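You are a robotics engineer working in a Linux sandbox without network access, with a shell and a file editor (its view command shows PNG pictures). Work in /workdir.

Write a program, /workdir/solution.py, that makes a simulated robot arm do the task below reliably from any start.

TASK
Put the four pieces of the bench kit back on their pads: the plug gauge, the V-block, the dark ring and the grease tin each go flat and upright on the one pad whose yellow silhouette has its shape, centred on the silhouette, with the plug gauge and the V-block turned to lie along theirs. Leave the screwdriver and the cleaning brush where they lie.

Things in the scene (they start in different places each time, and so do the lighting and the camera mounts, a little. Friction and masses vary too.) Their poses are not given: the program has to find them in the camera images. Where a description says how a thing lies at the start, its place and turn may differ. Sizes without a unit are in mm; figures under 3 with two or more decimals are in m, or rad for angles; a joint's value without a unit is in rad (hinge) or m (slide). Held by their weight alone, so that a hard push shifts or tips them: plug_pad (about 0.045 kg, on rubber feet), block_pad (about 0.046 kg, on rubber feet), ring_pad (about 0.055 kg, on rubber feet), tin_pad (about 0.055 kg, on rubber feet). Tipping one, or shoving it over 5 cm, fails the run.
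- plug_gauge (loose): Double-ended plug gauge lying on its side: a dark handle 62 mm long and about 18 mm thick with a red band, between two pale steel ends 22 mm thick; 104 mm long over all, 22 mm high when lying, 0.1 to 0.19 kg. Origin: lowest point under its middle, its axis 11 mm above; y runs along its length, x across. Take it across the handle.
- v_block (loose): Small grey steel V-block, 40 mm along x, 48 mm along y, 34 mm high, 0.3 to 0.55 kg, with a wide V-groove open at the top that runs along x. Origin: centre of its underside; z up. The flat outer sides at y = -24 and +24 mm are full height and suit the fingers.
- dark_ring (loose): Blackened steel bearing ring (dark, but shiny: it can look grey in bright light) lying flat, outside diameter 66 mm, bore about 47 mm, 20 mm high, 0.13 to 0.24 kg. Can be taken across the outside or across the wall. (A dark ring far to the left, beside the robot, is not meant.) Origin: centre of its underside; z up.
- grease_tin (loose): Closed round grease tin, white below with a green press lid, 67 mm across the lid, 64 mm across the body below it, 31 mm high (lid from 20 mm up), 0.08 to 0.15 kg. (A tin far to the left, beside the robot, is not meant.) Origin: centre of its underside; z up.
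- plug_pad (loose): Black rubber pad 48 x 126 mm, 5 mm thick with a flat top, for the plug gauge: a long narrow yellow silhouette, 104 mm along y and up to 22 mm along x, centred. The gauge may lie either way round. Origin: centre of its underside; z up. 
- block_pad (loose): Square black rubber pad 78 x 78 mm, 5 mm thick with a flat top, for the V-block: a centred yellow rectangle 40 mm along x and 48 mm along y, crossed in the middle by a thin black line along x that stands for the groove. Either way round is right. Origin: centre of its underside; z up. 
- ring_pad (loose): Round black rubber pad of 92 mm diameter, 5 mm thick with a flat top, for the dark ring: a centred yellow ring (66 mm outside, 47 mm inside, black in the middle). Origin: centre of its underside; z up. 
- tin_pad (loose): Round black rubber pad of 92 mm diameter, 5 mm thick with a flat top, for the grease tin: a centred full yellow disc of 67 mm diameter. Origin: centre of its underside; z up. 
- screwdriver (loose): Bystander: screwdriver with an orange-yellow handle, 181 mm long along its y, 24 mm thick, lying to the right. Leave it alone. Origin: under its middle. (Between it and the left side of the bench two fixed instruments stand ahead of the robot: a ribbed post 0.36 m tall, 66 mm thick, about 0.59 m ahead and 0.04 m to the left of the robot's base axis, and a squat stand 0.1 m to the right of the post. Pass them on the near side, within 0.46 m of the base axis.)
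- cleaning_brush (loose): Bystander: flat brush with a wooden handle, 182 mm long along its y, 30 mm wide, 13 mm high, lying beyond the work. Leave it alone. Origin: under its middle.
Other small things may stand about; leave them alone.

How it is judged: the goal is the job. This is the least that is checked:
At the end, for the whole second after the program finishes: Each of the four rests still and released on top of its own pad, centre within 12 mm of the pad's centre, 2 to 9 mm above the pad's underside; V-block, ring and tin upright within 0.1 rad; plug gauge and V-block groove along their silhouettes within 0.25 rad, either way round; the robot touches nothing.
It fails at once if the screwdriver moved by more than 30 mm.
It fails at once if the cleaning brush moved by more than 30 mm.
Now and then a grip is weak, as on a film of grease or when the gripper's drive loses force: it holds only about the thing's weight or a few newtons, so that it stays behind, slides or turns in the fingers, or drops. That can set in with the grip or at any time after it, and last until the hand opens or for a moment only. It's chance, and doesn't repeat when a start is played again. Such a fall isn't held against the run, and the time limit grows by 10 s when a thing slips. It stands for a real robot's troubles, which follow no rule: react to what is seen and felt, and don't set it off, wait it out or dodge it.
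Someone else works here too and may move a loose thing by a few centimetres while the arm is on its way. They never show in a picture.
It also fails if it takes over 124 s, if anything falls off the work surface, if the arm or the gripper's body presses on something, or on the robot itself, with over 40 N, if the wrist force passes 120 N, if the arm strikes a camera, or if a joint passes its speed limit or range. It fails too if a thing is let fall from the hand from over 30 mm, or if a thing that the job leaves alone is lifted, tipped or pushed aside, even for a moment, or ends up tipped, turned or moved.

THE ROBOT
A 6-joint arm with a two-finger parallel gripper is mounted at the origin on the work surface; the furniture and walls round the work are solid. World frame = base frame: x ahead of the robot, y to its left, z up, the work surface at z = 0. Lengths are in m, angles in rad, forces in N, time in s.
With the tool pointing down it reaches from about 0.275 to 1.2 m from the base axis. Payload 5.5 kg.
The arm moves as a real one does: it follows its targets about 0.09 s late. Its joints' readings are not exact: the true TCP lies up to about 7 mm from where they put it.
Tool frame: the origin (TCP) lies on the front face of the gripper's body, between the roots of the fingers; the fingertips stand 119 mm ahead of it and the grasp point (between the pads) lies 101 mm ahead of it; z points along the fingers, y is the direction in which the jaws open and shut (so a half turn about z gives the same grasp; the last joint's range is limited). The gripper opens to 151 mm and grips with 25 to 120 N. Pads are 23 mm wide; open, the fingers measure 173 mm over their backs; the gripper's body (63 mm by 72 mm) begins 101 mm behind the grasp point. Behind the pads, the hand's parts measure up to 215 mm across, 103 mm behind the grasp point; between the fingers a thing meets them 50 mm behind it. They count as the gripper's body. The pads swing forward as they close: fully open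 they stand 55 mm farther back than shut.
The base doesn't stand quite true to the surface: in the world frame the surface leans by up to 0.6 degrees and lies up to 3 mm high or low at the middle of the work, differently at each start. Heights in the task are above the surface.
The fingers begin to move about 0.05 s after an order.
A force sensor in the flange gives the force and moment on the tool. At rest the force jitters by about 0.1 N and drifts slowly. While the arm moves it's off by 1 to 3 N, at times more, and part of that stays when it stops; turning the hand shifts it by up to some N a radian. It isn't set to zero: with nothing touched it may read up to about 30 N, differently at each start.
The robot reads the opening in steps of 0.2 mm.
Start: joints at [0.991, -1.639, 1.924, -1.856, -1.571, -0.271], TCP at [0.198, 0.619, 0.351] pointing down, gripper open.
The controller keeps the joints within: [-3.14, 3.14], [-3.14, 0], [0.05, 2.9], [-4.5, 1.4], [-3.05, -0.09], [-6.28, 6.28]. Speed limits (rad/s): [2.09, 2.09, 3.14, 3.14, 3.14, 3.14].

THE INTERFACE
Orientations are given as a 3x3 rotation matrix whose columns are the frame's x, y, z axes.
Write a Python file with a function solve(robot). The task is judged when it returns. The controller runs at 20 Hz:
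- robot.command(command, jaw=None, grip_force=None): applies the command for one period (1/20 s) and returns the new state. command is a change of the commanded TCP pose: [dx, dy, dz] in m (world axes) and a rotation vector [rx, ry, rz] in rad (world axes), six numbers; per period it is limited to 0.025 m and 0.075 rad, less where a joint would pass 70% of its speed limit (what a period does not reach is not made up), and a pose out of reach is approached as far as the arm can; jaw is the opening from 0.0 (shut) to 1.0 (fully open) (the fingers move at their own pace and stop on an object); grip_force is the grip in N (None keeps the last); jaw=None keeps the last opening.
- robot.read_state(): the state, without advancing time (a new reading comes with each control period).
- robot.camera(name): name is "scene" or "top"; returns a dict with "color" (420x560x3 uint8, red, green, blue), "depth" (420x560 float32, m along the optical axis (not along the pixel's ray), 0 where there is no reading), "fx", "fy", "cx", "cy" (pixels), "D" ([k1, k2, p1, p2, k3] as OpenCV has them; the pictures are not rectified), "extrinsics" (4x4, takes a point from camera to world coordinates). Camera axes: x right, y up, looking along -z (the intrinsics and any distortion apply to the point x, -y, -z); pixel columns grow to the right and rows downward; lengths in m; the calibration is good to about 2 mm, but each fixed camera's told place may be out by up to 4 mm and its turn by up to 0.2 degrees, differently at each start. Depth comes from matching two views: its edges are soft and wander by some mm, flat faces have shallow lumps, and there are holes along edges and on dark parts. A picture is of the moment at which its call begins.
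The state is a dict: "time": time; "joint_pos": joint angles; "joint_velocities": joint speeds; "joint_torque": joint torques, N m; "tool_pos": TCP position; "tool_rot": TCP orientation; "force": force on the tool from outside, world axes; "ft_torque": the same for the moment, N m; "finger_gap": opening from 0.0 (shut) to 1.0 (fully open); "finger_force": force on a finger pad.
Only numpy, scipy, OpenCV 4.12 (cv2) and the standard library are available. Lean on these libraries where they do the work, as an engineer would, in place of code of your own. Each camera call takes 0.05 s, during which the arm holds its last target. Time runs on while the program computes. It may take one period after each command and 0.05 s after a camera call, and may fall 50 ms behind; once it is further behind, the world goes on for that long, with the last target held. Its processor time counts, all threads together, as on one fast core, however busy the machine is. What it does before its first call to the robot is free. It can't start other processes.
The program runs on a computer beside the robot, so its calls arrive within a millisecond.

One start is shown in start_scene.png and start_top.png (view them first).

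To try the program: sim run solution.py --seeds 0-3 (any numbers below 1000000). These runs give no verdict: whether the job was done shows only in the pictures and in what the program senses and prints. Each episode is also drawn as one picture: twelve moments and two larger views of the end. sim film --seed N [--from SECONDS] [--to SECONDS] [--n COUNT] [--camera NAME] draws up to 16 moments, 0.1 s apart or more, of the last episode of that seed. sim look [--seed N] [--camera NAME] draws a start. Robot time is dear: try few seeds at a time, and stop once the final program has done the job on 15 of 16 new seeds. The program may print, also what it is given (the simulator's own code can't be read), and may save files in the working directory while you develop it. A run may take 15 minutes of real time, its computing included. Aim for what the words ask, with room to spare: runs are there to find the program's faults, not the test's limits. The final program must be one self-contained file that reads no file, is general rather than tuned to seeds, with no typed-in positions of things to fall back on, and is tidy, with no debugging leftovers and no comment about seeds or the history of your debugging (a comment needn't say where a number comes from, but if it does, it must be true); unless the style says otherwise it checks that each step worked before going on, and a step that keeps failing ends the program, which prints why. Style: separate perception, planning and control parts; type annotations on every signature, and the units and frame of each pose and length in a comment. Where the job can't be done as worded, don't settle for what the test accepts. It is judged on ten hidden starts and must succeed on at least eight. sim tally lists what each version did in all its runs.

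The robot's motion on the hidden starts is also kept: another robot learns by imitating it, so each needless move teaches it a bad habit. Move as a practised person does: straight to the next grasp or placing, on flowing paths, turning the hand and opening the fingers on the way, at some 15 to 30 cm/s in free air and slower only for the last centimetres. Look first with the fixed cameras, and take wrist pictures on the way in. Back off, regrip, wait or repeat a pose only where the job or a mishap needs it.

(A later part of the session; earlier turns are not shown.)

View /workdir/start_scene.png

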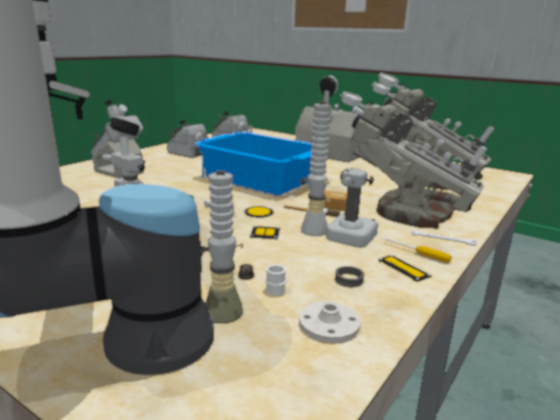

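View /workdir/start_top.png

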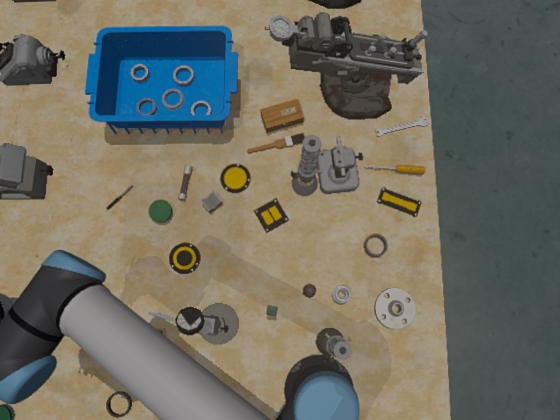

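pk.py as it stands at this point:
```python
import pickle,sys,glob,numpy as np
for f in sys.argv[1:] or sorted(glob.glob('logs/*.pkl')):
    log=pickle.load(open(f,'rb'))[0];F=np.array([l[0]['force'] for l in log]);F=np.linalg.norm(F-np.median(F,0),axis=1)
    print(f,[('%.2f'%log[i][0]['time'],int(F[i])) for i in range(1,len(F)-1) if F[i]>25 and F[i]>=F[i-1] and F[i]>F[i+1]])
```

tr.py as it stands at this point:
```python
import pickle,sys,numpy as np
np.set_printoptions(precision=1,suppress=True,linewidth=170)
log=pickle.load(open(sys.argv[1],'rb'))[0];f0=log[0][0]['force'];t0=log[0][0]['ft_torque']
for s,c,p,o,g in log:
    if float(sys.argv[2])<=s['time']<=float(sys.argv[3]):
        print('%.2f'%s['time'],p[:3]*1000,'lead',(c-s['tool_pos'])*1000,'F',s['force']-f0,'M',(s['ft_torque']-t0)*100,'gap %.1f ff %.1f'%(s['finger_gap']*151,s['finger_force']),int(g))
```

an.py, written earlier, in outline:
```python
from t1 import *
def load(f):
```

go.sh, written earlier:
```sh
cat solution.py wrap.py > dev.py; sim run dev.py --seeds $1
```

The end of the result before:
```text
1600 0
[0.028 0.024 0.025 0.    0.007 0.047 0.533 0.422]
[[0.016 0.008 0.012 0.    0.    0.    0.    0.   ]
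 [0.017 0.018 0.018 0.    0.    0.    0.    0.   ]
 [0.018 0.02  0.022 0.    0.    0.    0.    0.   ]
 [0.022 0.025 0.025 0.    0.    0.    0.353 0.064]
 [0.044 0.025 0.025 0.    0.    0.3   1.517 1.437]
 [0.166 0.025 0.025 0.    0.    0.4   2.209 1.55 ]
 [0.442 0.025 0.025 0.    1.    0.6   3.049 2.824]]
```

```bash
cd /workdir; mv logs logs1; sh go.sh 6,9,10,11,12,13 | grep -v drawn; python3 an.py | tail -5; python3 pk.py
```

View /workdir/a.png

```text
seed 6: ran (24.44 s, 0.24 s of it while the program computed)
  peaks (forces smoothed over 0.04 s; joint_speed as a share of its limit): {'wrist_N': 41.45, 'joint_speed': 0.47}
  printed:
      6.7 s: set the grease tin down
     12.5 s: set the V-block down
     17.1 s: set the dark ring down
     21.6 s: set the plug gauge down
     23.0 s: the plug gauge is on its pad, 1.3 mm and 0.01 rad off
     23.0 s: the V-block is on its pad, 2.3 mm and 0.00 rad off
     23.0 s: the dark ring is on its pad, 1.1 mm and 0.00 rad off
     23.0 s: the grease tin is on its pad, 5.3 mm and 0.00 rad off
    offset [[3.5, 1.3, 0.8], [-3.9, -0.4, -1.8], [-0.5, 4.6, 2.1]] pics 27
    logs/9089987.pkl
seed 9: ran (22.77 s, 0.22 s of it while the program computed)
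  peaks (forces smoothed over 0.04 s; joint_speed as a share of its limit): {'wrist_N': 60.73, 'joint_speed': 0.48}; upsets: ['plug_gauge was moved 22 mm at 1.3 s']
  printed:
      5.6 s: set the plug gauge down
     11.8 s: set the V-block down
     16.2 s: set the grease tin down
     20.1 s: set the dark ring down
     21.5 s: the plug gauge is on its pad, 5.7 mm and 0.02 rad off
     21.5 s: the V-block is on its pad, 3.1 mm and 0.03 rad off
     21.5 s: the dark ring is on its pad, 2.1 mm and 0.00 rad off
     21.5 s: the grease tin is on its pad, 1.1 mm and 0.00 rad off
    offset [[-1.2, -1.3, 1.5], [-2.8, 2.5, 1.4], [-2.8, 7.6, 1.3]] pics 30
    logs/9126886.pkl
seed 10: ran (24.68 s, 0.23 s of it while the program computed)
  peaks (forces smoothed over 0.04 s; joint_speed as a share of its limit): {'wrist_N': 48.2, 'joint_speed': 0.48}
  printed:
      5.4 s: set the dark ring down
     11.7 s: set the V-block down
     17.4 s: set the plug gauge down
     22.2 s: set the grease tin down
     23.4 s: the plug gauge is on its pad, 1.6 mm and 0.01 rad off
     23.4 s: the V-block is on its pad, 1.6 mm and 0.05 rad off
     23.4 s: the dark ring is on its pad, 1.9 mm and 0.00 rad off
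     23.4 s: the grease tin is on its pad, 1.3 mm and 0.00 rad off
    offset [[3.3, 0.5, 3.8], [-2.3, 3.8, 1.0], [-3.8, 8.9, -2.0]] pics 32
    logs/9094991.pkl
seed 11: ran (29.79 s, 0.29 s of it while the program computed)
  peaks (forces smoothed over 0.04 s; joint_speed as a share of its limit): {'wrist_N': 27.29, 'joint_speed': 0.47}
  printed:
      1.2 s: the plug gauge has been moved
      6.3 s: set the plug gauge down
     11.7 s: set the dark ring down
     17.2 s: set the V-block down
     22.6 s: set the plug gauge down
     27.3 s: set the grease tin down
     28.4 s: the plug gauge is on its pad, 0.3 mm and 0.00 rad off
     28.4 s: the V-block is on its pad, 4.5 mm and 0.01 rad off
     28.4 s: the dark ring is on its pad, 0.7 mm and 0.00 rad off
     28.4 s: the grease tin is on its pad, 2.2 mm and 0.00 rad off
    offset [[8.9, 0.5, 3.1], [1.3, -2.8, 0.9], [-0.7, 6.8, 1.1]] pics 31
    logs/9116570.pkl
seed 12: ran (22.87 s, 0.17 s of it while the program computed)
  peaks (forces smoothed over 0.04 s; joint_speed as a share of its limit): {'wrist_N': 44.75, 'joint_speed': 0.42}
  printed:
      5.3 s: set the plug gauge down
     11.4 s: set the V-block down
     16.4 s: set the dark ring down
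     20.4 s: set the grease tin down
     21.5 s: the plug gauge is on its pad, 1.8 mm and 0.02 rad off
     21.5 s: the V-block is on its pad, 3.2 mm and 0.07 rad off
     21.5 s: the dark ring is on its pad, 0.7 mm and 0.00 rad off
     21.5 s: the grease tin is on its pad, 2.7 mm and 0.00 rad off
    offset [[3.9, -1.4, 5.2], [-0.6, 0.7, -0.8], [-4.0, 5.7, -1.5]] pics 27
    logs/9138257.pkl
seed 13: ran (30.88 s, 0.28 s of it while the program computed)
  peaks (forces smoothed over 0.04 s; joint_speed as a share of its limit): {'wrist_N': 41.13, 'joint_speed': 0.45}; upsets: ['plug_gauge was moved 32 mm at 7.7 s']
  printed:
      4.9 s: set the grease tin down
     10.3 s: set the dark ring down
     10.9 s: the plug gauge has been moved
     15.9 s: set the plug gauge down
     18.9 s: the V-block slipped out of the fingers
     22.8 s: the V-block slipped out of the fingers
     28.2 s: set the V-block down
     29.5 s: the plug gauge is on its pad, 0.8 mm and 0.01 rad off
     29.5 s: the V-block is on its pad, 0.7 mm and 0.01 rad off
     29.5 s: the dark ring is on its pad, 2.9 mm and 0.00 rad off
     29.5 s: the grease tin is on its pad, 1.9 mm and 0.00 rad off
    offset [[2.4, -0.3, 3.6], [-3.9, 1.7, -0.1], [-3.2, 4.6, 1.2]] pics 38
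    logs/9191086.pkl
6 run
rms 1.8113065320694368
[0] [0.121] 1.6647379493344912
[0, 1] [0.113 0.293] 1.6402127557342108
[0, 1, 2] [ 1.852  0.526 -3.963] 1.6338678608191177
[0, 1, 2, 3, 4] [-1.122  0.835  0.311  1.725 -0.855] 1.5803757883038791
logs/9089987.pkl [('6.52', 49), ('16.97', 43), ('19.57', 25), ('21.47', 37)]
logs/9094991.pkl [('5.23', 59), ('11.53', 40), ('17.23', 28)]
logs/9116570.pkl [('6.12', 30), ('11.53', 32), ('14.03', 27), ('22.48', 34)]
logs/9126886.pkl [('11.62', 34), ('16.07', 71), ('19.97', 30)]
logs/9138257.pkl [('11.27', 40), ('16.22', 55), ('20.27', 45)]
logs/9191086.pkl [('4.73', 26), ('10.13', 44), ('28.08', 48)]
```

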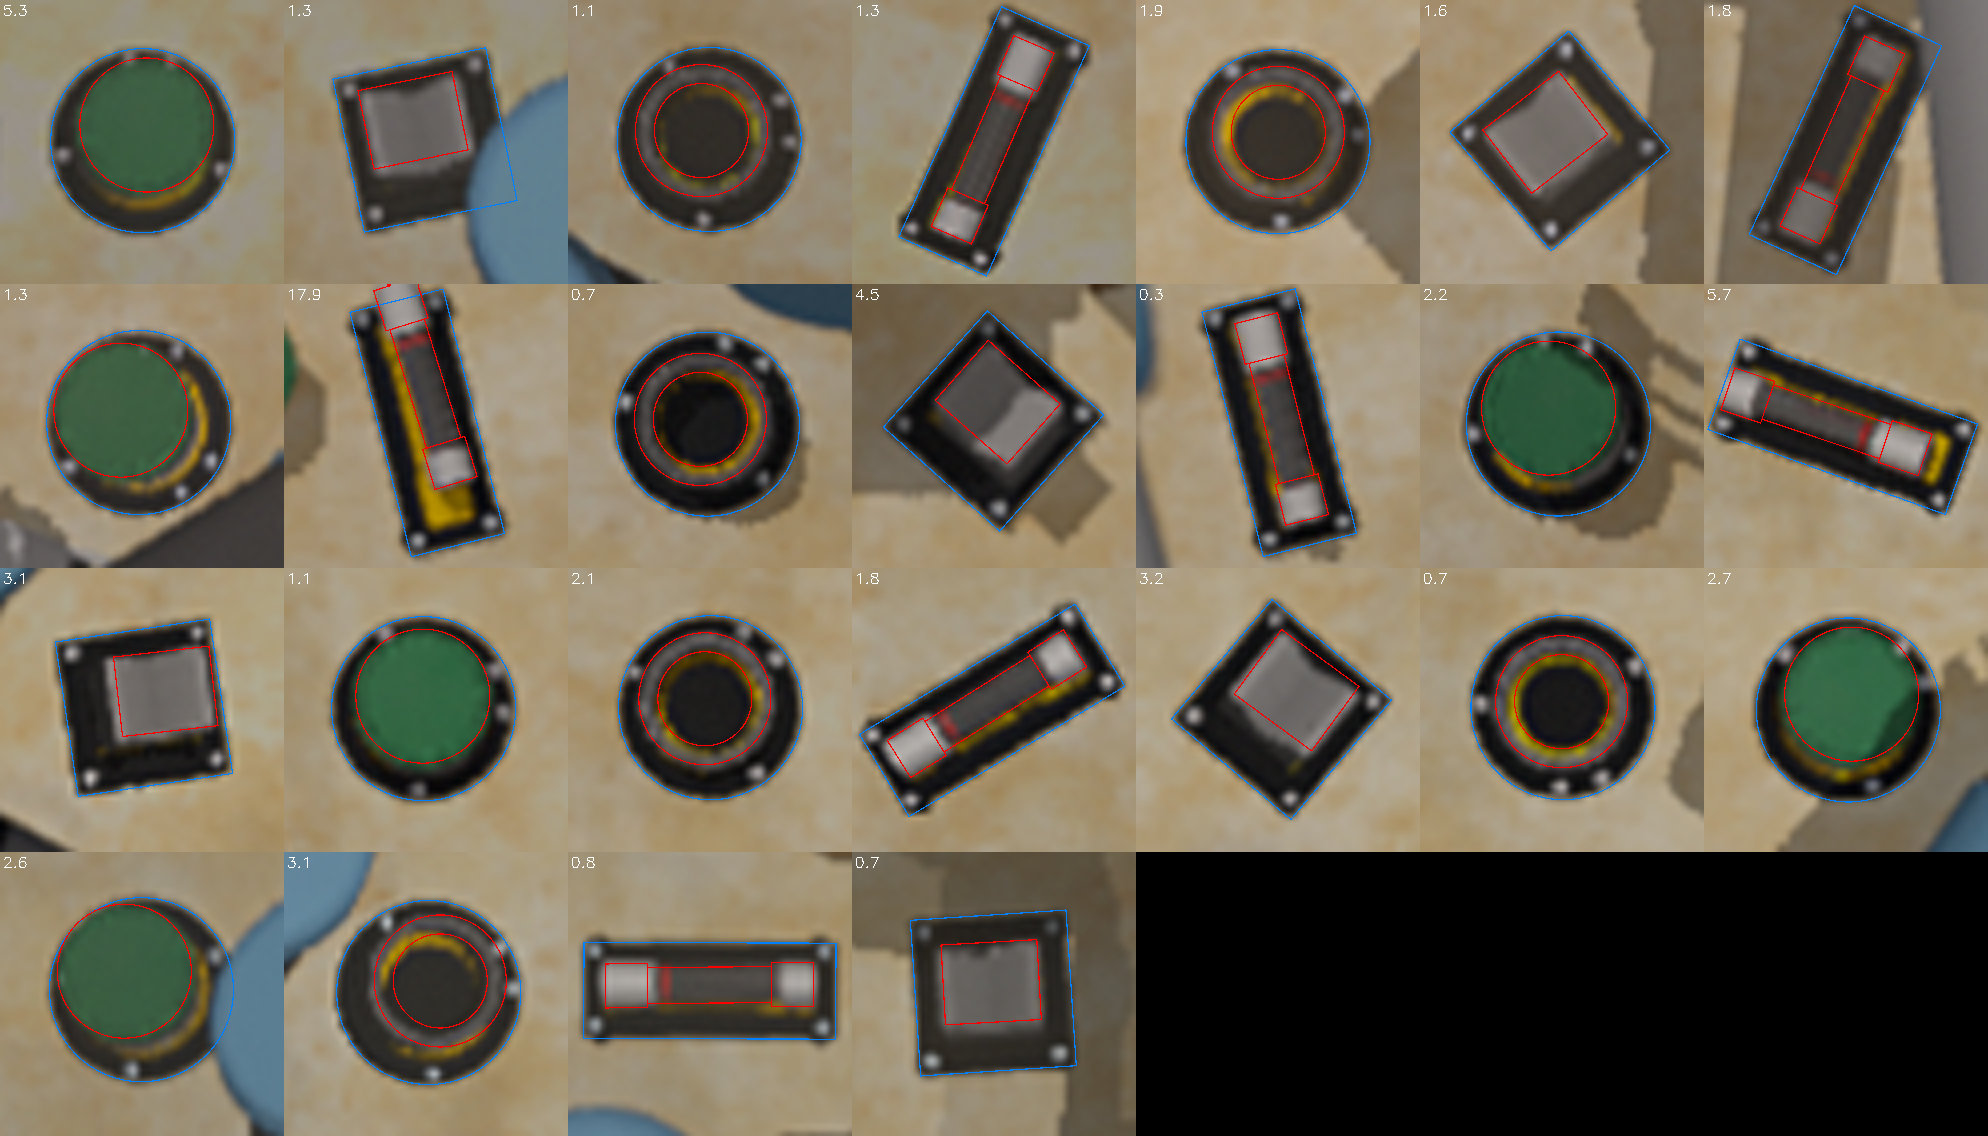

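```bash
cd /workdir; python3 tr.py logs/9191086.pkl 17.9 18.95 | cut -c1-28,46-140;echo; python3 tr.py logs/9191086.pkl 21.7 22.8 | cut -c1-28,46-140; echo;python3 tr.py logs/9126886.pkl 15.8 16.2;echo; python3 tr.py logs/9094991.pkl 4.9 5.3; cat > t7.py <<'E'
from an import *
log,pics,last,fin=load('logs/9116570.pkl');sc=S.Scene(pics[0][1],pics[0][0]);ims=[]
for st,p,_ in pics[1:6]:
    v=sc.view(p,st);g=sc.pieces[0];T=S.Template(g.model,False);print(st['time'],g.xy,v.refine(T,g.xy,g.yaw),v.search(T,g.xy,np.full(2,.06),g.yaw,.6))
    w=v.window(g.xy,np.full(2,.1));list(sc.update(v,None));im=draw(sc,p)
    ims.append(np.vstack([im[w]]+[cv2.cvtColor((x[w]*255).astype(np.uint8),8) for x in(v.in_view,v.layers['steel'])]))
h=min(i.shape[0] for i in ims);cv2.imwrite('a.png',cv2.resize(np.hstack([i[:h] for i in ims]),None,fx=3,fy=3))
E
python3 t7.py
```

View /workdir/a.png

```text
17.93 [399.2 210.2   3.3] le1] F [ 1.6 -2.9 -0.1] M [ -6.2 -50.6 118.3] gap 93.7 ff 0.0 1
17.98 [399.2 210.2   3.3] leF [ 1.8 -2.9  0.2] M [ -6.1 -52.4 118.8] gap 85.8 ff 0.0 1
18.03 [399.2 210.2   3.3] le 2.  -3.   0.3] M [ -5.7 -51.7 117.7] gap 77.8 ff 0.0 1
18.08 [399.2 210.2   3.3] le 2.  -2.9  0.6] M [ -6.6 -50.9 118.7] gap 69.6 ff 0.0 1
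18.13 [399.2 210.2   3.3] le 1.9 -2.9  0.5] M [ -6.7 -50.  119. ] gap 61.6 ff 0.0 1
18.18 [399.2 210.2   3.3] le 1.8 -2.8  0.6] M [ -6.4 -50.5 118.5] gap 53.6 ff 0.0 1
18.23 [399.2 210.2   3.3] le1] F [ 2.4 -3.2  7.5] M [ -6.3 -54.1 118.6] gap 47.1 ff 32.3 1
18.28 [399.2 210.2   3.3] le2] F [ 1.8 -2.5  3.4] M [ 18.3 -44.  118.1] gap 47.1 ff 34.4 1
18.33 [399.2 210.2   3.3] le3] F [ 1.9 -2.4  3.7] M [ 14.8 -51.1 118.1] gap 47.1 ff 34.5 1
18.38 [399.2 210.2   3.3] le ] F [ 3.  -2.3 -1.5] M [  8.1 -87.9 117.3] gap 47.1 ff 33.9 1
18.43 [399.2 210.2   4.6] leF [ 2.7 -2.5 -4.8] M [  8.2 -70.4 117.4] gap 47.1 ff 33.4 1
18.48 [399.2 210.2   8.3] leF [ 2.5 -3.5 -5.4] M [  7.4 -61.8 117.9] gap 47.1 ff 31.4 1
18.53 [399.2 210.2  14.6] le5] F [ 2.7 -3.1 -5.6] M [ 13.3 -62.5 119.2] gap 47.1 ff 27.3 1
18.58 [399.2 210.2  23.3] le7] F [ 1.2 -3.7 -4.9] M [ -5.4 -46.  118.7] gap 47.4 ff 19.2 1
18.63 [399.2 210.2  34.6] le8] F [ 1.4 -4.1 -2.9] M [-21.3 -16.6 119.8] gap 47.4 ff 14.1 1
18.68 [400.  209.7  46.2] le8] F [ 0.7 -3.3 -2.7] M [ 24.1  -9.8 116.7] gap 40.6 ff 0.0 1
18.78 [404.9 206.3  57.2] le3] F [ 0.4 -1.5  2.3] M [ 32.3 -16.7 119.6] gap 15.0 ff 0.0 1
18.83 [413.  200.7  61.2] le3] F [ 1.8 -4.1  0.1] M [ -3.5 -40.2 125.8] gap 2.2 ff 0.0 1
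18.88 [417.1 197.9  61.3] le3] F [ 3.2 -3.3  0.2] M [-14.8 -71.2 129.8] gap 0.0 ff 0.0 1
18.93 [419.9 196.   61.3] le2] F [ 4.1 -3.8 -1.4] M [-14.6 -70.8 132.2] gap 0.0 ff 0.0 1

21.73 [398.8 210.2   3.3] le4] F [ 1.8 -3.2 -0.2] M [ -5.5 -47.8 119.6] gap 100.0 ff 0.0 1
21.78 [398.8 210.2   3.3] le ] F [ 2.2 -3.2 -0.3] M [ -4.5 -49.9 119.6] gap 93.7 ff 0.0 1
21.83 [398.8 210.2   3.3] leF [ 2.5 -3.2  0. ] M [ -5.6 -50.1 119.8] gap 85.8 ff 0.0 1
21.88 [398.8 210.2   3.3] le 2.4 -3.   0.3] M [ -6.5 -49.5 120. ] gap 77.8 ff 0.0 1
21.93 [398.8 210.2   3.3] le 2.4 -3.1  0.4] M [ -6.1 -49.9 120. ] gap 69.6 ff 0.0 1
21.98 [398.8 210.2   3.3] le 2.6 -3.2  0.1] M [ -6.2 -50.7 120.1] gap 61.6 ff 0.0 1
22.03 [398.8 210.2   3.3] le 2.6 -3.1  0.4] M [ -5.8 -50.4 119.8] gap 53.6 ff 0.0 1
22.08 [398.8 210.2   3.3] le1] F [ 0.  -4.   9.8] M [-55.3  79.4 120.5] gap 47.1 ff 32.1 1
22.13 [398.8 210.2   3.3] le2] F [ 2.5 -3.6  3.8] M [-25.6 -31.6 121.4] gap 47.1 ff 34.5 1
22.18 [398.8 210.2   3.3] le2] F [ 2.3 -3.5  3.8] M [-27.6 -32.3 120.8] gap 47.1 ff 34.4 1
22.23 [398.8 210.2   3.3] le ] F [ 4.3 -3.2 -1.8] M [ -6.3 -95.9 120.4] gap 47.1 ff 33.8 1
22.28 [398.8 210.2   4.6] leF [ 2.2 -3.  -6.1] M [ -6.6 -47.1 119.7] gap 47.1 ff 33.6 1
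22.33 [398.8 210.2   8.3] leF [ 2.4 -4.5 -5.8] M [-14.  -59.6 120.6] gap 47.1 ff 31.6 1
22.38 [398.8 210.2  14.6] le6] F [ 2.8 -2.4 -3.7] M [  9.5 -60.  120.4] gap 47.1 ff 30.8 1
22.43 [398.8 210.2  23.3] le8] F [ 1.7 -2.1 -5.5] M [  1.9 -51.4 120.5] gap 46.9 ff 30.8 1
22.48 [398.8 210.2  34.6] le9] F [ 1.6 -2.  -3.7] M [-16.1 -25.4 119.4] gap 46.4 ff 30.7 1
22.53 [399.6 209.7  46.2] le9] F [-0.1 -1.1 -0.7] M [ 24.2 -11.3 119. ] gap 38.1 ff 0.0 1
22.63 [404.5 206.3  57.2] le3] F [-0.  -1.9  1. ] M [ 33.3 -15.5 120.6] gap 12.7 ff 0.0 1
22.68 [412.6 200.7  61.2] le2] F [ 2.6 -2.5 -2. ] M [ -0.4 -38.8 126.8] gap 1.2 ff 0.0 1
22.73 [416.8 197.9  61.3] le3] F [ 3.9 -2.9  0.2] M [-13.8 -72.  132.6] gap 0.0 ff 0.0 1
22.78 [419.6 195.9  61.3] le2] F [ 4.1 -2.7 -0.3] M [-14.8 -72.  133.9] gap 0.0 ff 0.0 1

15.82 [530.3 171.   18. ] lead [ 0.1  0.  -1.9] F [-1.  -2.5 -1.1] M [-30.4 -21.6  22.4] gap 65.1 ff 39.3 1
15.87 [530.3 171.   16.8] lead [ 0.1 -0.  -1.9] F [-1.  -2.3 -1.7] M [-30.5 -21.6  21.3] gap 65.1 ff 39.3 1
15.92 [530.3 171.   15.5] lead [ 0.1  0.  -2. ] F [-0.7 -2.8 -2.2] M [-30.1 -21.6  22.6] gap 65.1 ff 39.3 1
15.97 [530.3 171.   14.2] lead [ 0.1 -0.  -2.1] F [-1.4 -2.4 -1.7] M [-30.8 -21.2  21.5] gap 65.1 ff 39.3 1
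16.02 [530.3 171.   12.9] lead [-0.1  0.  -2.5] F [-24.8  -4.3  51.3] M [-66.9 888.2  24.4] gap 65.1 ff 43.2 1
16.07 [530.3 171.   11.6] lead [-0.5 -0.   0.2] F [-30.2  -4.4  64.1] M [ -57.8 1099.5   23.7] gap 65.1 ff 44.3 1
16.12 [530.4 171.   14.1] lead [-0.6 -0.1 -0.3] F [-8.5 -2.8 15. ] M [-27.  249.4  24.2] gap 65.1 ff 40.7 0
16.17 [530.4 171.   14.1] lead [-0.3 -0.  -0.3] F [-1.8 -2.3 -0.7] M [-29.6 -19.8  22.7] gap 71.6 ff 0.0 0

4.93 [467.8   7.1  12.7] lead [ 0.2 -0.  -3.9] F [ 0.6 -0.3 -2.4] M [-11.8 -20.9   2.1] gap 62.3 ff 34.5 1
4.98 [467.8   7.1  10.2] lead [ 0.2 -0.  -3.8] F [-0.1 -0.  -2.8] M [-13.  -22.    1.8] gap 62.3 ff 34.5 1
5.03 [467.8   7.1   7.8] lead [ 0.2 -0.  -3.2] F [-0.5 -1.9 -2.5] M [-12.7 -22.7   1.1] gap 62.3 ff 34.5 1
5.08 [467.8   7.1   6.1] lead [ 0.2 -0.1 -2.2] F [ 0.4 -1.  -3.1] M [-12.4 -21.3   0.9] gap 62.3 ff 34.5 1
5.13 [467.8   7.1   5. ] lead [ 0.2 -0.1 -1.4] F [-0.5 -0.9 -2.9] M [-13.9 -22.3   1. ] gap 62.3 ff 34.5 1
5.18 [467.8   7.1   4.3] lead [ 0.1 -0.  -1.2] F [-16.    4.5  33.1] M [184.4 603.1  -2.3] gap 62.6 ff 37.6 1
5.23 [467.8   7.1   3.7] lead [-0.1  0.1  0.2] F [-25.7   7.6  51.3] M [ 322.  1015.5   -9.1] gap 62.6 ff 39.5 1
5.28 [467.7   7.2   4.8] lead [-0.1 -0.  -0.1] F [-15.1   3.7  25.4] M [169.3 563.7  -5.8] gap 62.6 ff 36.9 0
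0.325 [0.412 0.462] Match(xy=array([0.413, 0.462]), yaw=-0.23606687406567173, quality=1.2844101949171587, in_view=1.0) Match(xy=array([0.413, 0.462]), yaw=-0.23688115077582425, quality=1.2851506471633911, in_view=1.0)
0.625 [0.412 0.462] Match(xy=array([0.412, 0.462]), yaw=-0.2329214313116415, quality=1.261984489180825, in_view=1.0) Match(xy=array([0.412, 0.462]), yaw=-0.23287196132377957, quality=1.2619294903495095, in_view=1.0)
0.925 [0.412 0.462] Match(xy=array([0.41 , 0.448]), yaw=-0.3331861127403124, quality=1.182119159093845, in_view=0.6372471451759338) Match(xy=array([0.41 , 0.446]), yaw=-0.3384334548797948, quality=1.1464845044311358, in_view=0.6643578410148621)
1.275 [0.41  0.446] Match(xy=array([0.424, 0.46 ]), yaw=-0.49843345487979485, quality=0.002382735450131198, in_view=0.0003302922996226698) Match(xy=array([0.46 , 0.386]), yaw=-0.9310857077923163, quality=0.6882046897602769, in_view=0.40563756227493286)
1.575 [0.41  0.446] Match(xy=array([0.424, 0.46 ]), yaw=-0.49843345487979485, quality=0.0011941454872474865, in_view=0.0022693888749927282) Match(xy=array([0.474, 0.453]), yaw=-0.023234311589275025, quality=0.5767457187175751, in_view=0.10504963248968124)
```

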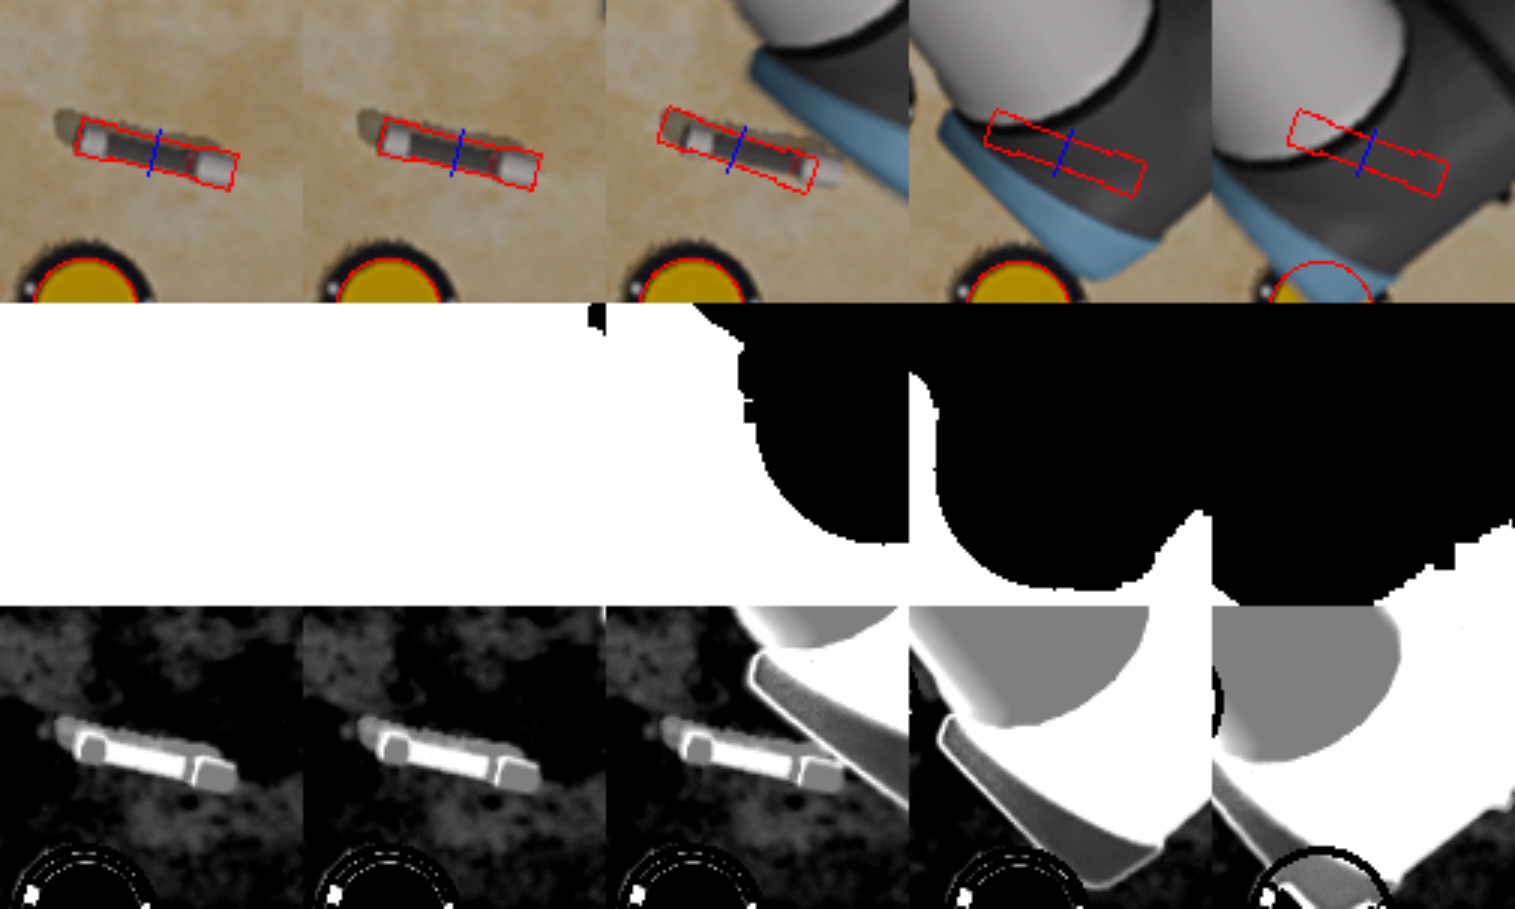

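```bash
cd /workdir; cat > t8.py <<'E'
from an import *
from collections import defaultdict
Q=defaultdict(list);G=[]
for f in sorted(glob.glob('logs*/*.pkl')):
    log,pics,last,fin=load(f);sc=S.Scene(pics[0][1],pics[0][0]);grip={round(l[0]['time'],2):l[4] for l in log}
    for i in range(1,len(pics)-1):
        st,p,_=pics[i];bel=pics[i+1][2]
        for t,b in zip(sc.things,bel):t.xy,t.yaw,t.seen,t.lost=b
        v=sc.view(p,st)
        for k,t in enumerate(sc.things):
            if t.is_pad:
                cov=any(t.distance(*q.xy)<.02 for q in sc.pieces);T=S.Template(t.model,True,covered=cov)
            else:cov=sc.base_height(t)>0;T=S.Template(t.model,False,base=sc.base_height(t))
            if t.seen:
                m=v.refine(T,t.xy,t.yaw)
                if m.clear:
                    Q[t.name,bool(cov)].append((m.quality,np.linalg.norm(m.xy-t.xy)*1000,abs(m.yaw-t.yaw)*(not t.model.is_round)))
                    if k==5:
                        w=v.window(t.xy,np.full(2,.05));l=v.slope(t.xy)*(.028+T.base);X,Y=sc.camera.map_x[w]-l[0],sc.camera.map_y[w]-l[1]
                        g=t.distance(X,Y,S.box(.012,.005))<0;r=t.distance(X,Y,lambda x,y:S.box(.012,.004)(x,abs(y)-.016))<0
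                        G.append((v.height[w][g].mean()-T.base,v.height[w][r].mean()-T.base))
            if t.is_pad:v.discount_pad(t)
for k,a in sorted(Q.items()):a=np.array(a);print(k,len(a),'q',np.percentile(a[:,0],[0,2,50]).round(2),'d',np.percentile(a[:,1],[50,98,100]).round(1),'yaw',a[:,2].max().round(2))
G=np.array(G)*1000;print(np.percentile(np.c_[G,G[:,1]-G[:,0]],[0,2,50,98,100],axis=0))
E
python3 t8.py; cat > pl.py <<'E'
import pickle,sys,numpy as np,cv2
ims=[]
for f in sys.argv[1:]:
    log=pickle.load(open(f,'rb'))[0];t=np.array([l[0]['time'] for l in log]);P=np.array([l[0]['tool_pos']+.101*l[0]['tool_rot'][:,2] for l in log]);g=np.array([l[0]['finger_gap'] for l in log])
    v=np.linalg.norm(np.diff(P,axis=0),axis=1)/np.diff(t);im=np.full((330,1900,3),255,np.uint8)
    for y in(.1,.2,.3):cv2.line(im,(0,320-int(y*900)),(1900,320-int(y*900)),(220,)*3)
    for T,Y,c in((t[1:],v*900,(0,0,255)),(t,P[:,2]*1500,(255,0,0)),(t,g*150,(0,160,0))):cv2.polylines(im,[np.c_[T*65,320-Y].astype(np.int32)],False,c)
    ims.append(im)
cv2.imwrite('a.png',np.vstack(ims))
E
python3 pl.py logs/9089987.pkl logs/9126886.pkl logs/9191086.pkl
```

View /workdir/a.png

```text
('V-block', False) 115 q [1.34 1.36 1.47] d [0.6 1.4 1.6] yaw 0.05
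('V-block', True) 65 q [1.4  1.41 1.54] d [0.5 1.7 1.8] yaw 0.06
("V-block's pad", False) 154 q [1.35 1.36 1.48] d [0.  0.2 0.9] yaw 0.01
("V-block's pad", True) 55 q [1.1  1.11 1.45] d [0.  1.  1.1] yaw 0.0
('dark ring', False) 97 q [0.86 1.29 1.41] d [0.3 0.7 0.7] yaw 0.0
('dark ring', True) 89 q [1.39 1.52 1.71] d [0.3 0.9 1.7] yaw 0.0
("dark ring's pad", False) 125 q [1.61 1.61 1.67] d [0.  0.4 0.8] yaw 0.0
("dark ring's pad", True) 84 q [1.1  1.11 1.36] d [0.  1.4 1.5] yaw 0.0
('grease tin', False) 130 q [1.44 1.45 1.85] d [0.4 1.1 1.3] yaw 0.0
('grease tin', True) 65 q [1.16 1.23 1.56] d [0.4 1.5 1.5] yaw 0.0
("grease tin's pad", False) 168 q [1.61 1.62 1.71] d [0.  0.6 0.8] yaw 0.0
("grease tin's pad", True) 54 q [0.91 0.93 1.23] d [0.  0.9 0.9] yaw 0.0
('plug gauge', False) 90 q [1.04 1.15 1.35] d [0.5 1.7 3.4] yaw 0.02
('plug gauge', True) 81 q [1.48 1.57 1.64] d [0.3 4.2 4.9] yaw 0.02
("plug gauge's pad", False) 113 q [1.32 1.32 1.39] d [0.1 1.4 1.6] yaw 0.01
("plug gauge's pad", True) 77 q [1.11 1.15 1.46] d [0.  0.6 0.8] yaw 0.0
[[16.664 26.159  3.399]
 [17.572 26.661  4.703]
 [22.12  29.276  7.389]
 [25.527 32.213  9.923]
 [26.778 33.437 12.17 ]]
```

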